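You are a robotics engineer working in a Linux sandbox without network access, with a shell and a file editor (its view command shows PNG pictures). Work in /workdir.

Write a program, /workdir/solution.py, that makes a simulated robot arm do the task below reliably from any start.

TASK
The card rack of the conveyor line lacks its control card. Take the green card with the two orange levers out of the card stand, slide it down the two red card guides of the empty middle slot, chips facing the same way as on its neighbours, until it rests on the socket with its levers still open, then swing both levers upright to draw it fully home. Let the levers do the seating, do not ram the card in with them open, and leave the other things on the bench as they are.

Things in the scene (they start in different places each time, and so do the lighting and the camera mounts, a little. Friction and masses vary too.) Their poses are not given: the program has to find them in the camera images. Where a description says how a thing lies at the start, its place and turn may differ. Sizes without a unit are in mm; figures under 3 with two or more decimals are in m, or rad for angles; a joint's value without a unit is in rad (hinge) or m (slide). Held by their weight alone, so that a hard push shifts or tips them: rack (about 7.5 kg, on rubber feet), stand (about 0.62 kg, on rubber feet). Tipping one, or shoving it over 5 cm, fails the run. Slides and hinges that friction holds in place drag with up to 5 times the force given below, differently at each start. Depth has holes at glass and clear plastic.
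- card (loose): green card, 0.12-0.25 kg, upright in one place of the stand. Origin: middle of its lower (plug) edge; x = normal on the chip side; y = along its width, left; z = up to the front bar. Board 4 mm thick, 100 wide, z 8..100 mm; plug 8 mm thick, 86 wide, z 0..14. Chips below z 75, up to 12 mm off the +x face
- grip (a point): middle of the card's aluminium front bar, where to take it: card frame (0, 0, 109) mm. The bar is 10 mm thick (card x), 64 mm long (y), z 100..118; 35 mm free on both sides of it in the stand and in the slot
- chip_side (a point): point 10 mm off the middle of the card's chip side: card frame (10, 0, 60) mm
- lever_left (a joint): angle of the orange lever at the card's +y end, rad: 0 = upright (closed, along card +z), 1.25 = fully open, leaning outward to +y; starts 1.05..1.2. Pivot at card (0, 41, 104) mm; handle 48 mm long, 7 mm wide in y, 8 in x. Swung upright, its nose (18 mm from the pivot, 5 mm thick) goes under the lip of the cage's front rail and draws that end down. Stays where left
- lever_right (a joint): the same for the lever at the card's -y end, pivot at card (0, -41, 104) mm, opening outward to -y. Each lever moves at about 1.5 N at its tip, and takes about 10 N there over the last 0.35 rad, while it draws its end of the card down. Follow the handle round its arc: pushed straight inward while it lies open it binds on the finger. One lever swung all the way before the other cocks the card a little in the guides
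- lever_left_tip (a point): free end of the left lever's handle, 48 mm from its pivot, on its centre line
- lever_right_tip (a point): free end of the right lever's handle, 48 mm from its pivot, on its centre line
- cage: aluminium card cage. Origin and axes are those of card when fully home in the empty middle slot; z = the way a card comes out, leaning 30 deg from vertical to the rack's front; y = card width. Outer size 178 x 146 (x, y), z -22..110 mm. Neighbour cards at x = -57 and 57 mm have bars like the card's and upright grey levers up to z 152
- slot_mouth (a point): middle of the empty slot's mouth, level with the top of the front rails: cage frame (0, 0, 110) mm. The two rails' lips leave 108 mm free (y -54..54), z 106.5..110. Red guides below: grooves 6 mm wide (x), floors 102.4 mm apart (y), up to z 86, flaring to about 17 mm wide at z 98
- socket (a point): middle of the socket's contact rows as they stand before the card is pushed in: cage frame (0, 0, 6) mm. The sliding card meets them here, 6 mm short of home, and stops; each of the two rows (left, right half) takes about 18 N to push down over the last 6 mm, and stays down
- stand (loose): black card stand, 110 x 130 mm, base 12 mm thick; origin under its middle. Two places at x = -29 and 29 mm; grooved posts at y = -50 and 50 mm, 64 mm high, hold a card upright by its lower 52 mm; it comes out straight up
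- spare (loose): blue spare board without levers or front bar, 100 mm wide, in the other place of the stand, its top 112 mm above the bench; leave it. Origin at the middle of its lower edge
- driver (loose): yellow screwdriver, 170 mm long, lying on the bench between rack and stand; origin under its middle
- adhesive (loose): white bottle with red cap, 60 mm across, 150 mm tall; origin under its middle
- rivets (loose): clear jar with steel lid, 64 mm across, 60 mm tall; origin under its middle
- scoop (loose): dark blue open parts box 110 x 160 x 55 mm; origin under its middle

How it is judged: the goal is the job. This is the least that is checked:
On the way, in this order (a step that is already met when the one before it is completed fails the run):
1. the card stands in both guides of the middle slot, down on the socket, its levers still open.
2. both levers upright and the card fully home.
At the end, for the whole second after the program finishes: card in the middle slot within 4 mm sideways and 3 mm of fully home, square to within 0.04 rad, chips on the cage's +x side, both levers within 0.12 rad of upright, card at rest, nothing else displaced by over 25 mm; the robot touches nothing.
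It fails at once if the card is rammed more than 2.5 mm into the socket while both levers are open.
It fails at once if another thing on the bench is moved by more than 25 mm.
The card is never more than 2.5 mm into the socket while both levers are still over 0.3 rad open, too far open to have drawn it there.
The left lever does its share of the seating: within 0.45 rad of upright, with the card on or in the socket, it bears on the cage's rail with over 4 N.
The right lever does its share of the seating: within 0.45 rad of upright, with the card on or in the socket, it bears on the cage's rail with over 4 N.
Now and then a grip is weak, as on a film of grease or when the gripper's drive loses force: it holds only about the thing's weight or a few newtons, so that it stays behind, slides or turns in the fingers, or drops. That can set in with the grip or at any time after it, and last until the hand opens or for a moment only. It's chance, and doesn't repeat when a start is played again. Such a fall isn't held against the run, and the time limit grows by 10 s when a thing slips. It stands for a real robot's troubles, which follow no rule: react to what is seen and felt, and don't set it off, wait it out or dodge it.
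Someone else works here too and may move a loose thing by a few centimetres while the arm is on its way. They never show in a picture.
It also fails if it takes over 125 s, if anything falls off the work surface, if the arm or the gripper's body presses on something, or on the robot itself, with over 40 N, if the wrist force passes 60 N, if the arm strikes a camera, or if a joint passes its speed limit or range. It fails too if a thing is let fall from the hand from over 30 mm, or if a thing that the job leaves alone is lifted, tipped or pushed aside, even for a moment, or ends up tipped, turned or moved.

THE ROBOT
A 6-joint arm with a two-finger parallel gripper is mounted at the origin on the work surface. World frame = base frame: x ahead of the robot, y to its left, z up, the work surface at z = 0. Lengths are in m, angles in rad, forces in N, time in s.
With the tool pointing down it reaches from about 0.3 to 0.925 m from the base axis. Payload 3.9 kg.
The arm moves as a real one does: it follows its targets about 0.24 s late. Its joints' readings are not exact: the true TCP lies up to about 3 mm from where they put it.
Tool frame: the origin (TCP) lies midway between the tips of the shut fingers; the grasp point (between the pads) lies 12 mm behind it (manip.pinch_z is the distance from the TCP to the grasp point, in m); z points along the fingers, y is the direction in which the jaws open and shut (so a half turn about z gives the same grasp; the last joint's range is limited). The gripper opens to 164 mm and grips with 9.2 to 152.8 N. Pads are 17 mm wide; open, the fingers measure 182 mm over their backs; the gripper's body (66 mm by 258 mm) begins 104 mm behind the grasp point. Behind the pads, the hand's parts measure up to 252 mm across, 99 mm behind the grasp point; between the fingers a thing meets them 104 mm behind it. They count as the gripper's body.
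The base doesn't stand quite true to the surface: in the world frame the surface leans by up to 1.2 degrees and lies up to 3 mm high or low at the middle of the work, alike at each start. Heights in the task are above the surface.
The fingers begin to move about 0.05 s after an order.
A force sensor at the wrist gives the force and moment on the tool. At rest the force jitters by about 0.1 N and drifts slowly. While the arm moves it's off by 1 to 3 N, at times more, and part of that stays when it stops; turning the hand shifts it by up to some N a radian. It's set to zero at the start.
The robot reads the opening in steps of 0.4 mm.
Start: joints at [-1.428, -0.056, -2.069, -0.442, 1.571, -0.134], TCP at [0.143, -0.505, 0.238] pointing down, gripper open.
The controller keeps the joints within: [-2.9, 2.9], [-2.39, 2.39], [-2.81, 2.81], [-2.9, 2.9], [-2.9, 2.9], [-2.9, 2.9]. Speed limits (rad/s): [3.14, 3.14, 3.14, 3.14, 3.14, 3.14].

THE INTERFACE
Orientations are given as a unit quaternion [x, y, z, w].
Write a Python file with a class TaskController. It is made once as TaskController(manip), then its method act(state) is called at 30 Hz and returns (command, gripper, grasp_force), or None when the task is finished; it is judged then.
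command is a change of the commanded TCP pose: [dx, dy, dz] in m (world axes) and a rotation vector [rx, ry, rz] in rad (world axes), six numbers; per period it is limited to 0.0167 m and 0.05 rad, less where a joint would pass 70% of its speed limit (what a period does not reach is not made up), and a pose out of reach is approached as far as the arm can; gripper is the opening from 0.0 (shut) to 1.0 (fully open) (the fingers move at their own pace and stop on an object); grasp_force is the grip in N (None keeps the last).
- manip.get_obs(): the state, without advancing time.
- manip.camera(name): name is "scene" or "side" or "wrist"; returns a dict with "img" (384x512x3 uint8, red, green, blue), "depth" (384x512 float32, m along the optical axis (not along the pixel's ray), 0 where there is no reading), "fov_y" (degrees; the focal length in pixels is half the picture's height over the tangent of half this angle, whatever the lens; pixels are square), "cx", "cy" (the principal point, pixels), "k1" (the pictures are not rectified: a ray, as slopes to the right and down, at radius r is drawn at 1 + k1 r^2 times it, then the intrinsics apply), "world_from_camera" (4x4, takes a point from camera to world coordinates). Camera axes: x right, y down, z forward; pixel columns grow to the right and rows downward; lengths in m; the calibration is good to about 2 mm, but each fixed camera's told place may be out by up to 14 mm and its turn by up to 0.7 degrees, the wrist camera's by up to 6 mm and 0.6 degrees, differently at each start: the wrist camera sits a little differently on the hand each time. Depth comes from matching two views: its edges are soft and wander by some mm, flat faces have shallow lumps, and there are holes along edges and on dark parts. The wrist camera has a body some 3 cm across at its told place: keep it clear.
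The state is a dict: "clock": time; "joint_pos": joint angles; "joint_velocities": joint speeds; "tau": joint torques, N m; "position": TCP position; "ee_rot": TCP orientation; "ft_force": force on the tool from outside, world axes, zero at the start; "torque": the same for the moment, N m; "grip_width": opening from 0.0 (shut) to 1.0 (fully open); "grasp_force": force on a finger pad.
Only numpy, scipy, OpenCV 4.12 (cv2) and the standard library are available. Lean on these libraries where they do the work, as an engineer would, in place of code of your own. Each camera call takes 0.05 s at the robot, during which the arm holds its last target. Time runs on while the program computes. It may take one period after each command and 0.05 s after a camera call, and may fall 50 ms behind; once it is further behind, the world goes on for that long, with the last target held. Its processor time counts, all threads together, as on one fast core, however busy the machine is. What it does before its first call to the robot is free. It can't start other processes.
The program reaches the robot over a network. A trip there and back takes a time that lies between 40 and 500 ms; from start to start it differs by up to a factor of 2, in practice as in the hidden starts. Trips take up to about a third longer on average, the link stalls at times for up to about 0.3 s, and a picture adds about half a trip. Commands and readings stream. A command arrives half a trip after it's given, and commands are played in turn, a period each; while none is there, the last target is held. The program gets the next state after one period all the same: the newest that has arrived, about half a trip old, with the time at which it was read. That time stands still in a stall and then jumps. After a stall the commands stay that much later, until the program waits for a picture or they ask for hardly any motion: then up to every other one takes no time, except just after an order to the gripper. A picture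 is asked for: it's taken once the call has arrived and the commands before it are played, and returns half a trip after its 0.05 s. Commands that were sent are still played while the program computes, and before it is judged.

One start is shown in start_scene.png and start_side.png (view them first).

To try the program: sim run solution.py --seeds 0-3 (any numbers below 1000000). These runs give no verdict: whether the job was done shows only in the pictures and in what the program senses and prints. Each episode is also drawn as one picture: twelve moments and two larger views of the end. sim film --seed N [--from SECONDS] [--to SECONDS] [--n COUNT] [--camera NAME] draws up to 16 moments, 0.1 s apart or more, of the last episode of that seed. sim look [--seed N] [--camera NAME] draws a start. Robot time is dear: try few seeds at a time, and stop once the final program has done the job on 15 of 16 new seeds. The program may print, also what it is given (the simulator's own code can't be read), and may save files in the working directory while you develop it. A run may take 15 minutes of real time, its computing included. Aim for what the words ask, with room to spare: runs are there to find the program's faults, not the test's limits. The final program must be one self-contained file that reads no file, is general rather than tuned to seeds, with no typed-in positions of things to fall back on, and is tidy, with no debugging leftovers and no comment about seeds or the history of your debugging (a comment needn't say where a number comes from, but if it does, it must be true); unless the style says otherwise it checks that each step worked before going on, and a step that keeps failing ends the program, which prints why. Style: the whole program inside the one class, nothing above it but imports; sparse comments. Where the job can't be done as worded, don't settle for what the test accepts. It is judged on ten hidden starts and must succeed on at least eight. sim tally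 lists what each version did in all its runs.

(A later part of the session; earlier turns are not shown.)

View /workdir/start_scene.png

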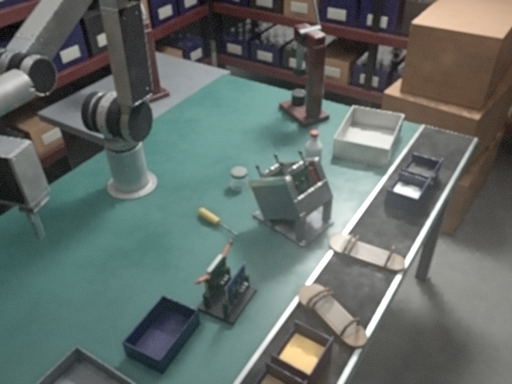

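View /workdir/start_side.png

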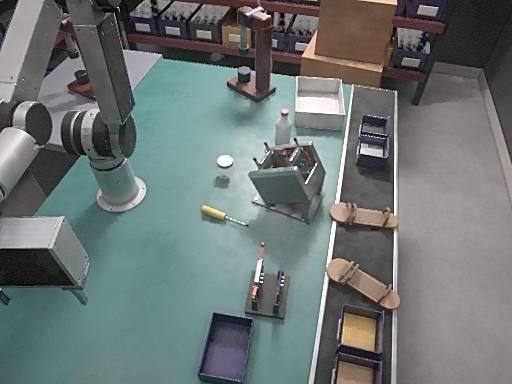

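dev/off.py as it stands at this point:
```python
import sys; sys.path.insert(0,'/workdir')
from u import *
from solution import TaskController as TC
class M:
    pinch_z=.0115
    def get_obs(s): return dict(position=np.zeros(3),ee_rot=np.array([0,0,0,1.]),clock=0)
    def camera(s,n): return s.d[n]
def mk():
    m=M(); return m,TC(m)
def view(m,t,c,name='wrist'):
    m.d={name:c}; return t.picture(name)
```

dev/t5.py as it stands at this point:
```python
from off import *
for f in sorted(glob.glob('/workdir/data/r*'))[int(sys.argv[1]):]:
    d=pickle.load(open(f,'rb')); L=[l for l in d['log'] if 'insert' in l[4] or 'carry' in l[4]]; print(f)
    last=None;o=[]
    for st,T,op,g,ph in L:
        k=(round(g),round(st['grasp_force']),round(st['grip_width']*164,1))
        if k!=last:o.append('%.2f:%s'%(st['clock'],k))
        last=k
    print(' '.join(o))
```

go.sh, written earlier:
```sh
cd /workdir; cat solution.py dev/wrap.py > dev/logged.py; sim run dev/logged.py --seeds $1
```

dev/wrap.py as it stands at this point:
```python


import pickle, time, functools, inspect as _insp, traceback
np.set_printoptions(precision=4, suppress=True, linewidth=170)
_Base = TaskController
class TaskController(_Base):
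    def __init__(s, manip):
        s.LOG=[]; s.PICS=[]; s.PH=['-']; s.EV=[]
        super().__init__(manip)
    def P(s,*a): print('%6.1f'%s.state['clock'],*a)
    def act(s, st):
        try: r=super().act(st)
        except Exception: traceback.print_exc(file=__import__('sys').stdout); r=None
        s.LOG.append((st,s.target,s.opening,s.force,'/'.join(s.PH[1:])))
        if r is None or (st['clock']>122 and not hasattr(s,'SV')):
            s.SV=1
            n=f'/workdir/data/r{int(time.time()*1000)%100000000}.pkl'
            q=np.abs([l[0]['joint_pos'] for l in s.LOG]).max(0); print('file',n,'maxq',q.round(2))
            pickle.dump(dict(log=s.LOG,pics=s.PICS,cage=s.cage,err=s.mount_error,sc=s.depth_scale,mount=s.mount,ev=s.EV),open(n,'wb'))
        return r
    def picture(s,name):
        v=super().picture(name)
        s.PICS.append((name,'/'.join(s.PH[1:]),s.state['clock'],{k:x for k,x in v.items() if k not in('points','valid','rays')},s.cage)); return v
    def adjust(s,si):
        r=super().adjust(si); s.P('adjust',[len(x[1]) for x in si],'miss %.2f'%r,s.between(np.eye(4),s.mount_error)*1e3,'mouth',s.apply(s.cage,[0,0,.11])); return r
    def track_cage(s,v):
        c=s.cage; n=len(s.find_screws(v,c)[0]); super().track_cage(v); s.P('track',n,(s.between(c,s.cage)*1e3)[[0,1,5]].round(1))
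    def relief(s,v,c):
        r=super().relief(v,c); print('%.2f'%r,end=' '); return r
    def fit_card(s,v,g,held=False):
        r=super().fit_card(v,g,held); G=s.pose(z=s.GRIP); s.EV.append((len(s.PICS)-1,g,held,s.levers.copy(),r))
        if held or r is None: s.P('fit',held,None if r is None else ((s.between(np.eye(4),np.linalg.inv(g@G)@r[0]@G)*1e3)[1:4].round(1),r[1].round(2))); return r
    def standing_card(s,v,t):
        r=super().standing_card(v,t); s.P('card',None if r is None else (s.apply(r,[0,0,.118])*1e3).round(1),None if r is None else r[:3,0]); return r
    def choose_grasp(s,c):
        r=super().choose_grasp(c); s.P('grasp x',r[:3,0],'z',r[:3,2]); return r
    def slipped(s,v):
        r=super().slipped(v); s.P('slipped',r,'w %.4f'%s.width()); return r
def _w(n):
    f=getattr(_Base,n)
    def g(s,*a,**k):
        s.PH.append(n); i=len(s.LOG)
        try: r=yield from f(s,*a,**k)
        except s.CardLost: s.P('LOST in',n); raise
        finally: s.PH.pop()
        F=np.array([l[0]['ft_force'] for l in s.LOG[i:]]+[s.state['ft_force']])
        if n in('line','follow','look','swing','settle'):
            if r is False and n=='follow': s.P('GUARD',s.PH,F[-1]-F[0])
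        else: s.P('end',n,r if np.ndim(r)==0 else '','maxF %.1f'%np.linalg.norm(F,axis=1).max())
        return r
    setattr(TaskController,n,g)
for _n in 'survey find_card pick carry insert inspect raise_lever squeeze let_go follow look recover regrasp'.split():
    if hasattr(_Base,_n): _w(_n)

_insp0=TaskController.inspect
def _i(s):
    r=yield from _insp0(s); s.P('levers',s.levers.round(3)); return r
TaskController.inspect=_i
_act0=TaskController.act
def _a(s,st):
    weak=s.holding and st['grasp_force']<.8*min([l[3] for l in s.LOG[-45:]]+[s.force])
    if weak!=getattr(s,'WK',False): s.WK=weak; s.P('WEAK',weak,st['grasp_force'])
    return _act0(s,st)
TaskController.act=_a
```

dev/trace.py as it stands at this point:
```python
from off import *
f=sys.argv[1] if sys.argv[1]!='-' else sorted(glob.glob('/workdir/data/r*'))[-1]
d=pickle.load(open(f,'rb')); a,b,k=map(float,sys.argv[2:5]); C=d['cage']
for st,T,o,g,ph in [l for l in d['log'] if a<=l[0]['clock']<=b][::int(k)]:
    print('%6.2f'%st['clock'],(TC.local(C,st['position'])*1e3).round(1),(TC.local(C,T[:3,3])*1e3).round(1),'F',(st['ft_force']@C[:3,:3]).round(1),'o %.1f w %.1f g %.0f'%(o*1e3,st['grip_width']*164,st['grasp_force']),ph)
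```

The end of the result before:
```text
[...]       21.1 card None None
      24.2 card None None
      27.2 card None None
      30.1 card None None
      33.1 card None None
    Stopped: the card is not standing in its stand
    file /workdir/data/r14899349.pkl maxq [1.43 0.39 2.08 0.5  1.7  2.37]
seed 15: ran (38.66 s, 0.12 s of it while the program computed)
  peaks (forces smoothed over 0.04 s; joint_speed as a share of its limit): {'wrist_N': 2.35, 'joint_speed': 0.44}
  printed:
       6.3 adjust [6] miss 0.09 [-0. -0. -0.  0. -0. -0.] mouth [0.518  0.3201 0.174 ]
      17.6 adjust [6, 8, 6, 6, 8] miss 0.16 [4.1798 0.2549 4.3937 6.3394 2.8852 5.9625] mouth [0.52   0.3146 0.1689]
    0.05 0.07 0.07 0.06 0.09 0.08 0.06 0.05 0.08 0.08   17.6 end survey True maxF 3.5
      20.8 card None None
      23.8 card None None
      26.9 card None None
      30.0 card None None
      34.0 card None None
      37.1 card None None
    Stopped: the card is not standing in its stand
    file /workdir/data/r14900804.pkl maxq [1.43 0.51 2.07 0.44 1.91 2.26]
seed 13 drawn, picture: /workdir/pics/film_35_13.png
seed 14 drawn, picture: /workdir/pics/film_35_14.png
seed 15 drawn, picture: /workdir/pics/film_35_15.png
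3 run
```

```bash
cd /workdir/dev; python3 - <<'E'
s=open('wrap.py').read()
s=s.replace("r[1].round(2))); return r","r[1].round(2)))\n        return r")
open('wrap.py','w').write(s)
E
cat ../solution.py wrap.py > logged.py; cat > t6.py <<'E'
from off import *
import logged
for f in sorted(glob.glob('/workdir/data/r*'))[-7:]:
    d=pickle.load(open(f,'rb')); m=M(); t=logged.TaskController(m); t.mount_error=d['err']; t.mount=d['mount']; t.depth_scale=d.get('sc',1); t.cage=d['cage']; print(f)
    for i,(n,ph,tm,c,cage) in enumerate(d['pics']):
        if 'find_card' in ph: t.standing_card(view(m,t,c),np.array([1.,0,0]))
E
python3 t6.py
```

```text
/workdir/data/r14879097.pkl
   0.0 card [660.3  92.9 127.4] [ 0.9994 -0.032   0.0142]
   0.0 card [660.3  93.2 128.1] [ 0.9995 -0.0282  0.0124]
   0.0 card [660.3  92.6 128.3] [ 0.9994 -0.0329  0.0136]
   0.0 card [660.2  93.  128.5] [ 0.9994 -0.0323  0.0089]
   0.0 card None None
   0.0 card None None
/workdir/data/r14879333.pkl
   0.0 card [ 504.7 -139.2  126.7] [0.9884 0.1521 0.0048]
   0.0 card [ 505.  -138.9  127. ] [0.9889 0.1486 0.0035]
   0.0 card [ 505.1 -138.8  127. ] [0.9879 0.1548 0.0059]
   0.0 card [ 505.4 -138.5  127.3] [0.9886 0.1502 0.0034]
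   0.0 card None None
   0.0 card None None
/workdir/data/r14880066.pkl
   0.0 card [ 568.6 -170.9  125.7] [ 0.9985 -0.0544  0.0075]
   0.0 card [ 568.8 -170.8  126.3] [ 0.9984 -0.0555  0.0044]
   0.0 card [ 568.8 -170.5  125.9] [ 0.9987 -0.0494  0.0081]
   0.0 card [ 568.9 -170.5  126.5] [ 0.9981 -0.0618  0.0072]
   0.0 card None None
   0.0 card None None
/workdir/data/r14880297.pkl
   0.0 card [ 471.8 -257.2  126.4] [ 0.9602 -0.2794  0.0064]
   0.0 card [ 472.  -257.3  126.8] [ 0.956  -0.2934  0.0054]
   0.0 card None None
   0.0 card None None
   0.0 card None None
   0.0 card None None
/workdir/data/r14899349.pkl
   0.0 card [473.4  95.1 128.5] [ 0.9702 -0.2418  0.0133]
   0.0 card [473.4  95.6 128.6] [ 0.9705 -0.2409  0.0082]
   0.0 card [473.7  95.1 127.6] [ 0.969  -0.2468  0.014 ]
   0.0 card [473.6  95.4 128.1] [ 0.9708 -0.2396  0.008 ]
   0.0 card None None
   0.0 card None None
/workdir/data/r14899892.pkl
   0.0 card [527.6 203.5 126.4] [ 0.9714 -0.2371  0.0131]
   0.0 card [527.6 203.4 126.3] [ 0.9694 -0.2453  0.0078]
   0.0 card [527.9 203.7 125.8] [ 0.9728 -0.2314  0.0133]
   0.0 card [528.1 203.8 126.5] [ 0.971  -0.2391  0.009 ]
   0.0 card None None
   0.0 card None None
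/workdir/data/r14900804.pkl
   0.0 card [ 663.6 -173.2  127.5] [ 0.9919 -0.1267  0.0092]
   0.0 card [ 663.9 -173.1  128.1] [ 0.9913 -0.1315  0.0103]
   0.0 card [ 663.3 -173.6  127.9] [ 0.9924 -0.1231  0.0084]
   0.0 card [ 663.6 -173.4  128.5] [ 0.9915 -0.1299  0.0072]
   0.0 card None None
   0.0 card None None
```

```bash
cd /workdir/dev; bash go.sh 8,9,11,13
```

```text
seed 8: ran (80.28 s, 0.38 s of it while the program computed)
  peaks (forces smoothed over 0.04 s; joint_speed as a share of its limit): {'wrist_N': 10.53, 'joint_speed': 0.44}
  printed:
       6.6 adjust [5] miss 0.11 [-0.  0.  0. -0.  0. -0.] mouth [0.4321 0.2189 0.1693]
      18.6 adjust [5, 8, 5, 6, 8] miss 0.26 [ 1.8548 -2.9894  1.817  -2.2267 -5.6038  3.804 ] mouth [0.4341 0.2197 0.1684]
    0.07 0.08 0.06 0.08 0.09 0.09 0.05 0.06 0.07 0.08   18.6 end survey True maxF 4.4
      21.6 card [ 568.5 -170.8  125.9] [ 0.9985 -0.0538  0.0073]
      23.6 card [ 569.  -169.6  126.1] [ 0.9982 -0.0585  0.0107]
    0.07   26.0 card [ 568.4 -170.9  127. ] [ 0.9984 -0.0556  0.0052]
    0.00   28.1 card [ 568.7 -170.   126.4] [ 0.9984 -0.0555  0.0083]
      28.1 end find_card  maxF 5.8
      28.1 grasp x [ 0.      0.9689 -0.2474] z [ 0.     -0.2474 -0.9689]
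      30.9 fit True (array([-0.2,  0.2,  1.8]), array([1.16, 1.15]))
      34.0 fit True (array([ 0.6, -0.1,  7.3]), array([1.16, 1.15]))
      35.7 fit True (array([ 0.6, -0.1,  6.4]), array([1.16, 1.15]))
      35.7 slipped False w 0.0095
      35.7 end pick True maxF 5.2
      39.8 end carry None maxF 7.2
      41.3 track 7 [ 1.3  0.4 -3.6]
      41.3 fit True (array([ 0.6, -0.1,  8.1]), array([1.16, 1.15]))
      41.3 slipped False w 0.0095
      46.2 fit True (array([ 1.3, -4.7, -2.4]), array([1.16, 1.15]))
      46.2 slipped True w 0.0099
      49.4 end insert None maxF 3.9
      51.0 end let_go None maxF 2.8
      54.1 track 8 [-0.8 -0.2  4. ]
      54.1 end inspect 0.006438098051180757 maxF 3.6
      54.1 levers [1.11  1.146]
      60.3 end raise_lever None maxF 9.8
      66.1 end raise_lever None maxF 10.0
      68.0 track 8 [0.1 0.1 0.4]
      68.0 end inspect 0.0062341729624576375 maxF 3.8
      68.0 levers [0.587 0.597]
      76.8 end squeeze None maxF 10.7
      78.7 track 8 [-0.  -0.  -0.3]
      78.7 end inspect 0.0008321461708691164 maxF 3.6
      78.7 levers [-0.037 -0.017]
    Done: the card is home and both levers are upright.
    file /workdir/data/r14960898.pkl maxq [1.43 0.53 2.69 1.74 1.92 2.13]
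seed 9: ran (74.96 s, 0.34 s of it while the program computed)
  peaks (forces smoothed over 0.04 s; joint_speed as a share of its limit): {'wrist_N': 11.35, 'joint_speed': 0.44}
  printed:
       5.1 adjust [6] miss 0.09 [ 0.  0.  0.  0.  0. -0.] mouth [ 0.539  -0.1474  0.1734]
      16.1 adjust [6, 8, 5, 7, 8] miss 0.26 [-1.3097 -0.9136  2.3211 -6.2854 -6.3723  7.5278] mouth [ 0.5367 -0.1433  0.1713]
    0.07 0.07 0.06 0.07 0.07 0.07 0.05 0.08 0.06 0.07   16.1 end survey True maxF 3.4
      18.6 card [660.3  92.9 127.6] [ 0.9994 -0.0307  0.0141]
      20.5 card [660.1  94.2 126.6] [ 0.9995 -0.0268  0.017 ]
    0.07   22.9 card [659.2  92.8 128.9] [ 0.9994 -0.032   0.0133]
    0.00   24.7 card [659.8  93.3 127.6] [ 0.9996 -0.0241  0.015 ]
      24.7 end find_card  maxF 5.7
      24.7 grasp x [ 0. -1. -0.] z [-0.  0. -1.]
      27.3 fit True (array([ 1.2, -0.1, 15.6]), array([1.15, 1.08]))
      30.2 fit True (array([ 1.2, -0.1, 17.3]), array([1.15, 1.08]))
      31.8 fit True (array([ 1.4, -0.2, 19.2]), array([1.15, 1.08]))
      31.8 slipped False w 0.0095
      31.8 end pick True maxF 4.8
      35.3 end carry None maxF 3.9
      36.5 track 4 [-0.1 -0.  -1.3]
      36.5 fit True (array([ 1.3, -0.1, 16.7]), array([1.15, 1.08]))
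      36.5 slipped False w 0.0095
      41.2 fit True (array([ 1.2, -0.1, 20. ]), array([1.15, 1.08]))
      41.2 slipped False w 0.0099
      44.4 end insert None maxF 3.6
      45.9 end let_go None maxF 2.0
      49.0 track 8 [ 0.  -0.2  0.7]
      49.0 end inspect 0.005931882010246137 maxF 2.3
      49.0 levers [1.133 1.077]
      55.1 end raise_lever None maxF 12.1
      61.0 end raise_lever None maxF 9.9
      62.7 track 8 [-0.  -0.   0.1]
      62.7 end inspect 0.005869691977519159 maxF 3.7
      62.7 levers [0.523 0.646]
      71.7 end squeeze None maxF 11.3
      73.4 track 8 [ 0.  -0.   0.4]
      73.4 end inspect 0.0006305074974533031 maxF 3.4
      73.4 levers [-0.046  0.006]
    Done: the card is home and both levers are upright.
    file /workdir/data/r14960210.pkl maxq [1.43 0.58 2.6  1.7  1.95 2.15]
seed 11: ran (77.73 s, 0.33 s of it while the program computed)
  peaks (forces smoothed over 0.04 s; joint_speed as a share of its limit): {'wrist_N': 13.52, 'joint_speed': 0.43}
  printed:
       6.0 adjust [8] miss 0.18 [ 0.  0.  0.  0. -0.  0.] mouth [0.5335 0.123  0.1672]
      17.7 adjust [8, 8, 6, 7, 8] miss 0.22 [-1.4518 -4.9526 -2.0277 -1.4061 -8.8379  5.0524] mouth [0.5385 0.1285 0.1692]
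    0.05 0.08 0.06 0.09 0.09 0.08 0.06 0.06 0.07 0.08   17.7 end survey True maxF 5.3
      20.7 card [ 471.8 -257.2  126.4] [ 0.96   -0.2799  0.0065]
      22.7 card [ 472.6 -256.2  126.1] [ 0.9591 -0.283   0.0091]
    0.08   25.1 card [ 471.4 -256.8  127.1] [ 0.9587 -0.2845  0.0059]
    0.00   26.9 card [ 472.1 -256.5  126.6] [ 0.9578 -0.2874  0.0068]
      26.9 end find_card  maxF 5.0
      26.9 grasp x [0. 1. 0.] z [ 0.  0. -1.]
      29.6 fit True (array([-0.4,  0. , -0.7]), array([1.15, 1.18]))
      32.6 fit True (array([ 0.2, -0.5,  5.9]), array([1.15, 1.18]))
      34.3 fit True (array([ 0.4, -0.3,  2.8]), array([1.15, 1.18]))
      34.3 slipped False w 0.0095
      34.3 end pick True maxF 4.8
      38.2 end carry None maxF 4.6
      39.8 track 4 [ 1.   0.4 -1.2]
      39.8 fit True (array([ 0.4, -0.3,  2.6]), array([1.15, 1.18]))
      39.8 slipped False w 0.0095
      44.4 fit True (array([ 0.5, -6.4, -4.2]), array([1.15, 1.18]))
      44.4 slipped True w 0.0099
      47.4 end insert None maxF 3.7
      48.9 end let_go None maxF 9.7
      52.0 track 8 [-0.5 -0.3  1.8]
      52.0 end inspect 0.006620455293982336 maxF 2.7
      52.0 levers [1.127 1.175]
      58.2 end raise_lever None maxF 6.4
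      63.9 end raise_lever None maxF 12.5
      65.9 track 8 [ 0.1 -0.   0.1]
      65.9 end inspect 0.006564653135855372 maxF 3.6
      65.9 levers [0.514 0.596]
      74.4 end squeeze None maxF 13.7
      76.1 track 8 [-0.1 -0.   0.2]
      76.1 end inspect 0.0013465438973447041 maxF 3.3
      76.1 levers [-0.048 -0.018]
    Done: the card is home and both levers are upright.
    file /workdir/data/r14960962.pkl maxq [1.43 0.39 2.57 1.79 1.92 2.15]
seed 13: ran (80.29 s, 0.4 s of it while the program computed)
  peaks (forces smoothed over 0.04 s; joint_speed as a share of its limit): {'wrist_N': 27.19, 'joint_speed': 0.45}; upsets: ['rack was moved 32 mm at 38.2 s']
  printed:
       4.9 adjust [7] miss 0.05 [-0.  0.  0. -0.  0.  0.] mouth [ 0.4314 -0.1216  0.1735]
      16.1 adjust [7, 8, 6, 7, 8] miss 0.30 [-1.753  -1.7349  4.0224 -6.207  -8.1944  4.6284] mouth [ 0.4296 -0.1161  0.1702]
    0.05 0.07 0.07 0.07 0.06 0.08 0.06 0.08 0.07 0.08   16.1 end survey True maxF 3.6
      18.7 card [527.6 203.6 126.4] [ 0.9716 -0.2362  0.0134]
      20.7 card [527.4 204.1 125.3] [ 0.9724 -0.2329  0.0155]
    0.06   23.1 card [526.5 203.4 127.2] [ 0.9722 -0.234   0.0117]
    0.00   25.0 card [527.  203.9 126.4] [ 0.9717 -0.2358  0.0137]
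      25.0 end find_card  maxF 5.3
      25.0 grasp x [ 0.     -0.8525 -0.5227] z [-0.      0.5227 -0.8525]
      27.7 fit True (array([  1. ,  -1.2, -18. ]), array([1.07, 1.23]))
      30.6 fit True (array([  0.8,  -2.2, -31.4]), array([1.07, 1.23]))
      32.3 fit True (array([  1. ,  -2.2, -30.6]), array([1.07, 1.23]))
      32.3 slipped False w 0.0095
      32.3 end pick True maxF 3.9
      36.1 end carry None maxF 3.9
      37.4 track 7 [-1.   1.  -0.7]
      37.4 fit True (array([  1. ,  -2.3, -33.6]), array([1.07, 1.23]))
      37.4 slipped False w 0.0095
      38.9 GUARD ['-', 'insert'] [-14.4472  -4.6555  22.2459]
      40.1 fit True (array([ 1.2,  0.9, 66.3]), array([1.07, 1.23]))
      40.1 slipped True w 0.0095
      41.6 track 3 [  7.  -31.2  -0.8]
      41.6 fit True (array([  0.7,  -2.1, -31.8]), array([1.07, 1.23]))
      41.6 slipped False w 0.0095
      46.6 fit True (array([  0.7,  -2.2, -37.5]), array([1.07, 1.23]))
      46.6 slipped False w 0.0099
      49.9 end insert None maxF 27.2
      51.5 end let_go None maxF 9.3
      54.6 track 8 [ 0.6 -1.4  1.3]
      54.6 end inspect 0.006485249239587071 maxF 2.0
      54.6 levers [1.044 1.193]
      60.6 end raise_lever None maxF 12.4
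      66.5 end raise_lever None maxF 10.4
      68.3 track 8 [-0.  0.  0.]
      68.3 end inspect 0.006350860283620474 maxF 3.9
      68.3 levers [0.565 0.621]
      77.0 end squeeze None maxF 11.3
      78.8 track 8 [-0. -0.  0.]
      78.8 end inspect 0.0008156843325385632 maxF 2.9
      78.8 levers [-0.047 -0.002]
    Done: the card is home and both levers are upright.
    file /workdir/data/r14961268.pkl maxq [1.43 0.69 2.67 1.36 2.3  2.27]
seed 8 drawn, picture: /workdir/pics/film_39_8.png
seed 9 drawn, picture: /workdir/pics/film_39_9.png
seed 11 drawn, picture: /workdir/pics/film_39_11.png
seed 13 drawn, picture: /workdir/pics/film_39_13.png
4 run
```

```bash
cd /workdir/dev; python3 t5.py -4; python3 trace.py /workdir/data/r14961268.pkl 36.8 41.7 3; python3 trace.py /workdir/data/r14960898.pkl 43.9 45.3 2;python3 trace.py /workdir/data/r14960962.pkl 42.1 43.5 2; sim film --seed 13 --from 37.6 --to 39.4 --n 8 --camera side
```

```text
/workdir/data/r14960210.pkl
31.76:(50, 50, 9.5) 36.96:(15, 50, 9.5) 37.21:(15, 15, 9.9) 39.11:(10, 15, 9.9) 39.38:(10, 10, 9.9)
/workdir/data/r14960898.pkl
35.73:(50, 50, 9.5) 41.75:(15, 50, 9.5) 42.08:(15, 15, 9.9) 43.85:(10, 15, 9.9) 44.31:(10, 10, 9.9)
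/workdir/data/r14960962.pkl
34.30:(50, 50, 9.5) 40.19:(15, 50, 9.5) 40.50:(15, 15, 9.9) 42.29:(10, 15, 9.9) 42.60:(10, 10, 9.9)
/workdir/data/r14961268.pkl
32.31:(50, 50, 9.5) 37.82:(15, 50, 9.5) 38.08:(15, 15, 9.9) 38.85:(50, 15, 9.9) 39.12:(50, 50, 9.5) 42.40:(15, 50, 9.5) 42.65:(15, 15, 9.9) 44.48:(10, 15, 9.9) 44.83:(10, 10, 9.9)
 36.80 [ -8.9  36.6 234.9] [ -9.5  36.5 233.9] F [-0.8  0.5 -2.2] o 0.0 w 9.5 g 50 insert/look
 36.89 [ -9.2  36.6 234.4] [ -9.5  36.5 233.9] F [-1.   0.4 -2. ] o 0.0 w 9.5 g 50 insert/look
 37.47 [ -9.5  36.6 233.9] [ -9.6  36.7 232.5] F [-1.1  0.1 -1.9] o 0.0 w 9.5 g 50 insert/follow
 37.59 [ -9.5  36.6 233.9] [ -9.9  37.  226.4] F [-1.   0.1 -1.8] o 0.0 w 9.5 g 50 insert/follow
 37.67 [ -9.5  36.6 233.9] [-10.3  37.3 219.5] F [-1.1  0.  -1.6] o 0.0 w 9.5 g 50 insert/follow
 37.73 [ -9.5  36.6 233.9] [-10.5  37.4 216.4] F [-1.1  0.1 -1.7] o 0.0 w 9.5 g 50 insert/follow
 37.88 [ -9.5  36.3 233. ] [-10.5  37.4 214.5] F [-1.1 -0.2 -0.7] o 0.0 w 9.5 g 50 insert/follow
 37.98 [ -9.6  36.2 230.1] [-10.5  37.4 212.5] F [-1.2  0.6 -1.3] o 0.0 w 9.5 g 50 insert/follow
 38.08 [-10.   36.5 225.1] [-10.5  37.4 210.5] F [-1.8 -0.2 -1.2] o 0.0 w 9.9 g 15 insert/follow
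 38.17 [-10.4  36.9 220.9] [-10.5  37.4 208.6] F [-1.1  0.2 -2.7] o 0.0 w 9.9 g 15 insert/follow
 38.26 [-10.5  37.2 217.9] [-10.5  37.4 206.6] F [-0.8  0.3 -2.4] o 0.0 w 9.9 g 15 insert/follow
 38.38 [-10.5  37.3 215. ] [-10.5  37.4 204.6] F [-1.2 -0.  -2.5] o 0.0 w 9.9 g 15 insert/follow
 38.49 [-10.5  37.4 212.5] [-10.5  37.4 202.7] F [-1.1  0.3 -1.1] o 0.0 w 9.9 g 15 insert/follow
 38.57 [-10.5  37.4 211. ] [-10.5  37.4 200.7] F [-0.8 -0.3 -1.9] o 0.0 w 9.9 g 15 insert/follow
 38.68 [ -9.6  37.  209.2] [-10.4  37.4 202.4] F [-1.7 -2.6 12.9] o 0.0 w 9.9 g 15 insert/follow/follow
 38.78 [ -8.3  36.3 208. ] [-10.2  37.3 208.9] F [-1.3 -5.2 21. ] o 0.0 w 9.9 g 15 insert/follow/follow
 38.88 [ -7.4  35.8 206.6] [-10.1  37.3 209.6] F [-1.6 -7.  26.1] o 0.0 w 9.9 g 15 insert/look
 38.99 [ -7.1  35.5 204.7] [-10.1  37.3 209.6] F [-1.6 -7.5 25.4] o 0.0 w 9.9 g 15 insert/look
 39.08 [ -7.3  35.6 204.1] [-10.1  37.3 209.6] F [-0.5 -8.7 25.1] o 0.0 w 9.9 g 15 insert/look
 39.19 [ -9.6  37.6 204.9] [-10.1  37.3 209.6] F [-0.8  0.4 -0.7] o 0.0 w 9.5 g 50 insert/look
 39.26 [-10.8  38.3 205.9] [-10.1  37.3 209.6] F [-1.9  0.2 -1.7] o 0.0 w 9.5 g 50 insert/look
 39.37 [-10.6  38.1 207.7] [-10.1  37.3 209.6] F [-1.2  0.7 -2.1] o 0.0 w 9.5 g 50 insert/look
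 39.37 [-10.6  38.1 207.7] [-10.1  37.3 209.6] F [-1.2  0.7 -2.1] o 0.0 w 9.5 g 50 insert/look
 39.59 [-10.3  37.6 209.2] [-10.1  37.3 209.6] F [-1.2  0.1 -2.1] o 0.0 w 9.5 g 50 insert/look
 40.14 [-10.1  37.2 209.6] [-10.3  36.7 214.7] F [-1.2  0.1 -2. ] o 0.0 w 9.5 g 50 insert/follow
 40.24 [-10.2  37.3 209.6] [-10.5  35.9 222.2] F [-1.2 -0.  -1.9] o 0.0 w 9.5 g 50 insert/follow
 40.33 [-10.1  37.3 209.6] [-10.5  35.9 222.9] F [-1.1  0.2 -2.1] o 0.0 w 9.5 g 50 insert/look
 40.42 [-10.1  37.2 209.7] [-10.5  35.9 222.9] F [-1.2 -0.1 -2.7] o 0.0 w 9.5 g 50 insert/look
 40.54 [ -9.9  36.2 212.7] [-10.5  35.9 222.9] F [-0.4 -0.7 -3. ] o 0.0 w 9.5 g 50 insert/look
 40.65 [ -9.8  35.6 217.8] [-10.5  35.9 222.9] F [-0.5  0.9 -1.2] o 0.0 w 9.5 g 50 insert/look
 40.74 [ -9.8  35.5 220.7] [-10.5  35.9 222.9] F [-0.9  0.3 -1.3] o 0.0 w 9.5 g 50 insert/look
 40.80 [-10.   35.5 221.6] [-10.5  35.9 222.9] F [-1.3  0.2 -1.8] o 0.0 w 9.5 g 50 insert/look
 40.95 [-10.3  35.7 222.5] [-10.5  35.9 222.9] F [-0.3  0.3 -2. ] o 0.0 w 9.5 g 50 insert/look
 41.05 [-10.4  35.7 222.7] [-10.5  35.9 222.9] F [-0.9  0.3 -2.1] o 0.0 w 9.5 g 50 insert/look
 41.10 [-10.5  35.8 222.7] [-10.5  35.9 222.9] F [-1.1  0.6 -2.1] o 0.0 w 9.5 g 50 insert/look
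 43.92 [  0.7  -2.4 178.1] [  0.7  -2.5 164.1] F [-0.1  1.3 -1.6] o 0.0 w 9.9 g 15 insert/follow
 44.05 [  0.7  -2.5 175.5] [  0.7  -2.5 162. ] F [ 0.4  1.8 -1.8] o 0.0 w 9.9 g 15 insert/follow
 44.12 [  0.7  -2.5 174.1] [  0.7  -2.5 159.3] F [ 0.7  1.7 -1.6] o 0.0 w 9.9 g 15 insert/follow
 44.17 [  0.7  -2.5 172.9] [  0.7  -2.5 156.1] F [ 0.2  2.  -1.4] o 0.0 w 9.9 g 15 insert/follow
 44.24 [  0.7  -2.5 171.6] [  0.7  -2.5 152.6] F [ 0.   1.5 -2.1] o 0.0 w 9.9 g 15 insert/follow
 44.31 [  0.7  -2.5 170.3] [  0.7  -2.5 149. ] F [ 0.5  1.5 -2. ] o 0.0 w 9.9 g 10 insert/follow
 44.36 [  0.7  -2.5 169.3] [  0.7  -2.5 145.3] F [ 0.6  1.5 -2.1] o 0.0 w 9.9 g 10 insert/follow
 44.41 [  0.6  -2.5 168.4] [  0.7  -2.5 141.9] F [ 0.3  1.7 -2.4] o 0.0 w 9.9 g 10 insert/follow
 44.48 [  0.7  -2.5 167.4] [  0.7  -2.6 138.7] F [ 0.1  1.4 -1.9] o 0.0 w 9.9 g 10 insert/follow
 44.58 [  0.7  -2.4 165.5] [  0.7  -2.6 136. ] F [ 0.5  1.2 -2.1] o 0.0 w 9.9 g 10 insert/follow
 44.65 [  0.8  -2.4 163.8] [  0.7  -2.6 133.8] F [ 1.1  1.6 -1.5] o 0.0 w 9.9 g 10 insert/follow
 44.70 [  0.8  -2.4 162.3] [  0.7  -2.6 132.3] F [ 1.   1.2 -1.3] o 0.0 w 9.9 g 10 insert/follow
 44.77 [  0.8  -2.5 159.5] [  0.7  -2.6 131.6] F [ 0.8  1.1 -1. ] o 0.0 w 9.9 g 10 insert/follow
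 44.84 [  0.8  -2.5 156.6] [  0.7  -2.6 131.5] F [-0.3  2.  -1.5] o 0.0 w 9.9 g 10 insert/look
 44.92 [  0.8  -2.5 152.5] [  0.7  -2.6 131.5] F [-0.2  1.1 -0.9] o 0.0 w 9.9 g 10 insert/look
 44.98 [  0.8  -2.4 150. ] [  0.7  -2.6 131.5] F [-0.1  1.  -1.7] o 0.0 w 9.9 g 10 insert/look
 45.04 [  0.7  -2.5 146.5] [  0.7  -2.6 131.5] F [-0.   1.6 -1.1] o 0.0 w 9.9 g 10 insert/look
 45.11 [  0.7  -2.5 143.2] [  0.7  -2.6 131.5] F [-0.2  1.1 -2. ] o 0.0 w 9.9 g 10 insert/look
 45.16 [  0.7  -2.5 140.9] [  0.7  -2.6 131.5] F [ 0.6  1.5 -2.1] o 0.0 w 9.9 g 10 insert/look
 45.24 [  0.7  -2.5 137.5] [  0.7  -2.6 131.5] F [ 0.2  0.8 -1.5] o 0.0 w 9.9 g 10 insert/look
 42.12 [  0.4   0.8 180.1] [  0.4   0.8 169. ] F [-1.5  0.8 -1.7] o 0.0 w 9.9 g 15 insert/follow
 42.19 [  0.3   0.8 178.8] [  0.4   0.8 167.6] F [-1.1  0.3 -1.3] o 0.0 w 9.9 g 15 insert/follow
 42.26 [  0.4   0.8 177.4] [  0.4   0.7 166.3] F [-0.9  0.6 -1.4] o 0.0 w 9.9 g 15 insert/follow
 42.33 [  0.3   0.8 176.1] [  0.4   0.7 165.9] F [-0.9  0.3 -1.5] o 0.0 w 9.9 g 15 insert/follow
 42.39 [  0.4   0.8 174.8] [  0.4   0.7 164.9] F [-1.1  0.4 -1.2] o 0.0 w 9.9 g 15 insert/follow
 42.45 [  0.3   0.8 173.6] [  0.4   0.7 163.2] F [-0.8  0.8 -1.4] o 0.0 w 9.9 g 15 insert/follow
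 42.52 [  0.4   0.8 172.3] [  0.4   0.7 160.8] F [-0.9  0.2 -1.5] o 0.0 w 9.9 g 15 insert/follow
 42.57 [  0.4   0.8 171.3] [  0.4   0.7 158. ] F [-0.8 -0.  -1.5] o 0.0 w 9.9 g 15 insert/follow
 42.63 [  0.3   0.8 169.9] [  0.4   0.7 154.9] F [-1.1 -0.1 -1.1] o 0.0 w 9.9 g 10 insert/follow
 42.73 [  0.3   0.8 168.2] [  0.4   0.7 151.4] F [-1.2  0.6 -1.2] o 0.0 w 9.9 g 10 insert/follow
 42.78 [  0.3   0.7 167.3] [  0.4   0.7 147.9] F [-1.1  0.5 -1. ] o 0.0 w 9.9 g 10 insert/follow
 42.87 [  0.4   0.8 166. ] [  0.4   0.7 144.4] F [-1.1  0.6 -1.1] o 0.0 w 9.9 g 10 insert/follow
 42.93 [  0.4   0.8 164.7] [  0.4   0.7 141.1] F [-1.3  0.5 -0.7] o 0.0 w 9.9 g 10 insert/follow
 43.00 [  0.4   0.8 162.9] [  0.4   0.7 138.1] F [-1.7  0.1 -0.4] o 0.0 w 9.9 g 10 insert/follow
 43.08 [  0.4   0.8 160.4] [  0.4   0.7 135.5] F [-1.9  0.6 -0.7] o 0.0 w 9.9 g 10 insert/follow
 43.12 [  0.4   0.8 158.7] [  0.4   0.7 133.5] F [-1.4  0.7 -1.4] o 0.0 w 9.9 g 10 insert/follow
 43.18 [  0.4   0.8 155.8] [  0.4   0.7 132.1] F [-1.1  0.6 -1.6] o 0.0 w 9.9 g 10 insert/follow
 43.27 [  0.4   0.8 151.9] [  0.4   0.7 131.4] F [-0.8  0.2 -0.7] o 0.0 w 9.9 g 10 insert/follow
 43.29 [  0.4   0.8 150.6] [  0.4   0.7 131.3] F [-1.2  1.3 -0.9] o 0.0 w 9.9 g 10 insert/look
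 43.39 [  0.4   0.8 145.6] [  0.4   0.7 131.3] F [-1.1 -0.3 -1.4] o 0.0 w 9.9 g 10 insert/look
 43.46 [  0.3   0.8 142.5] [  0.4   0.7 131.3] F [-1.7 -0.1 -1.8] o 0.0 w 9.9 g 10 insert/look
picture: /workdir/dev/pics/part_0_13.png
```

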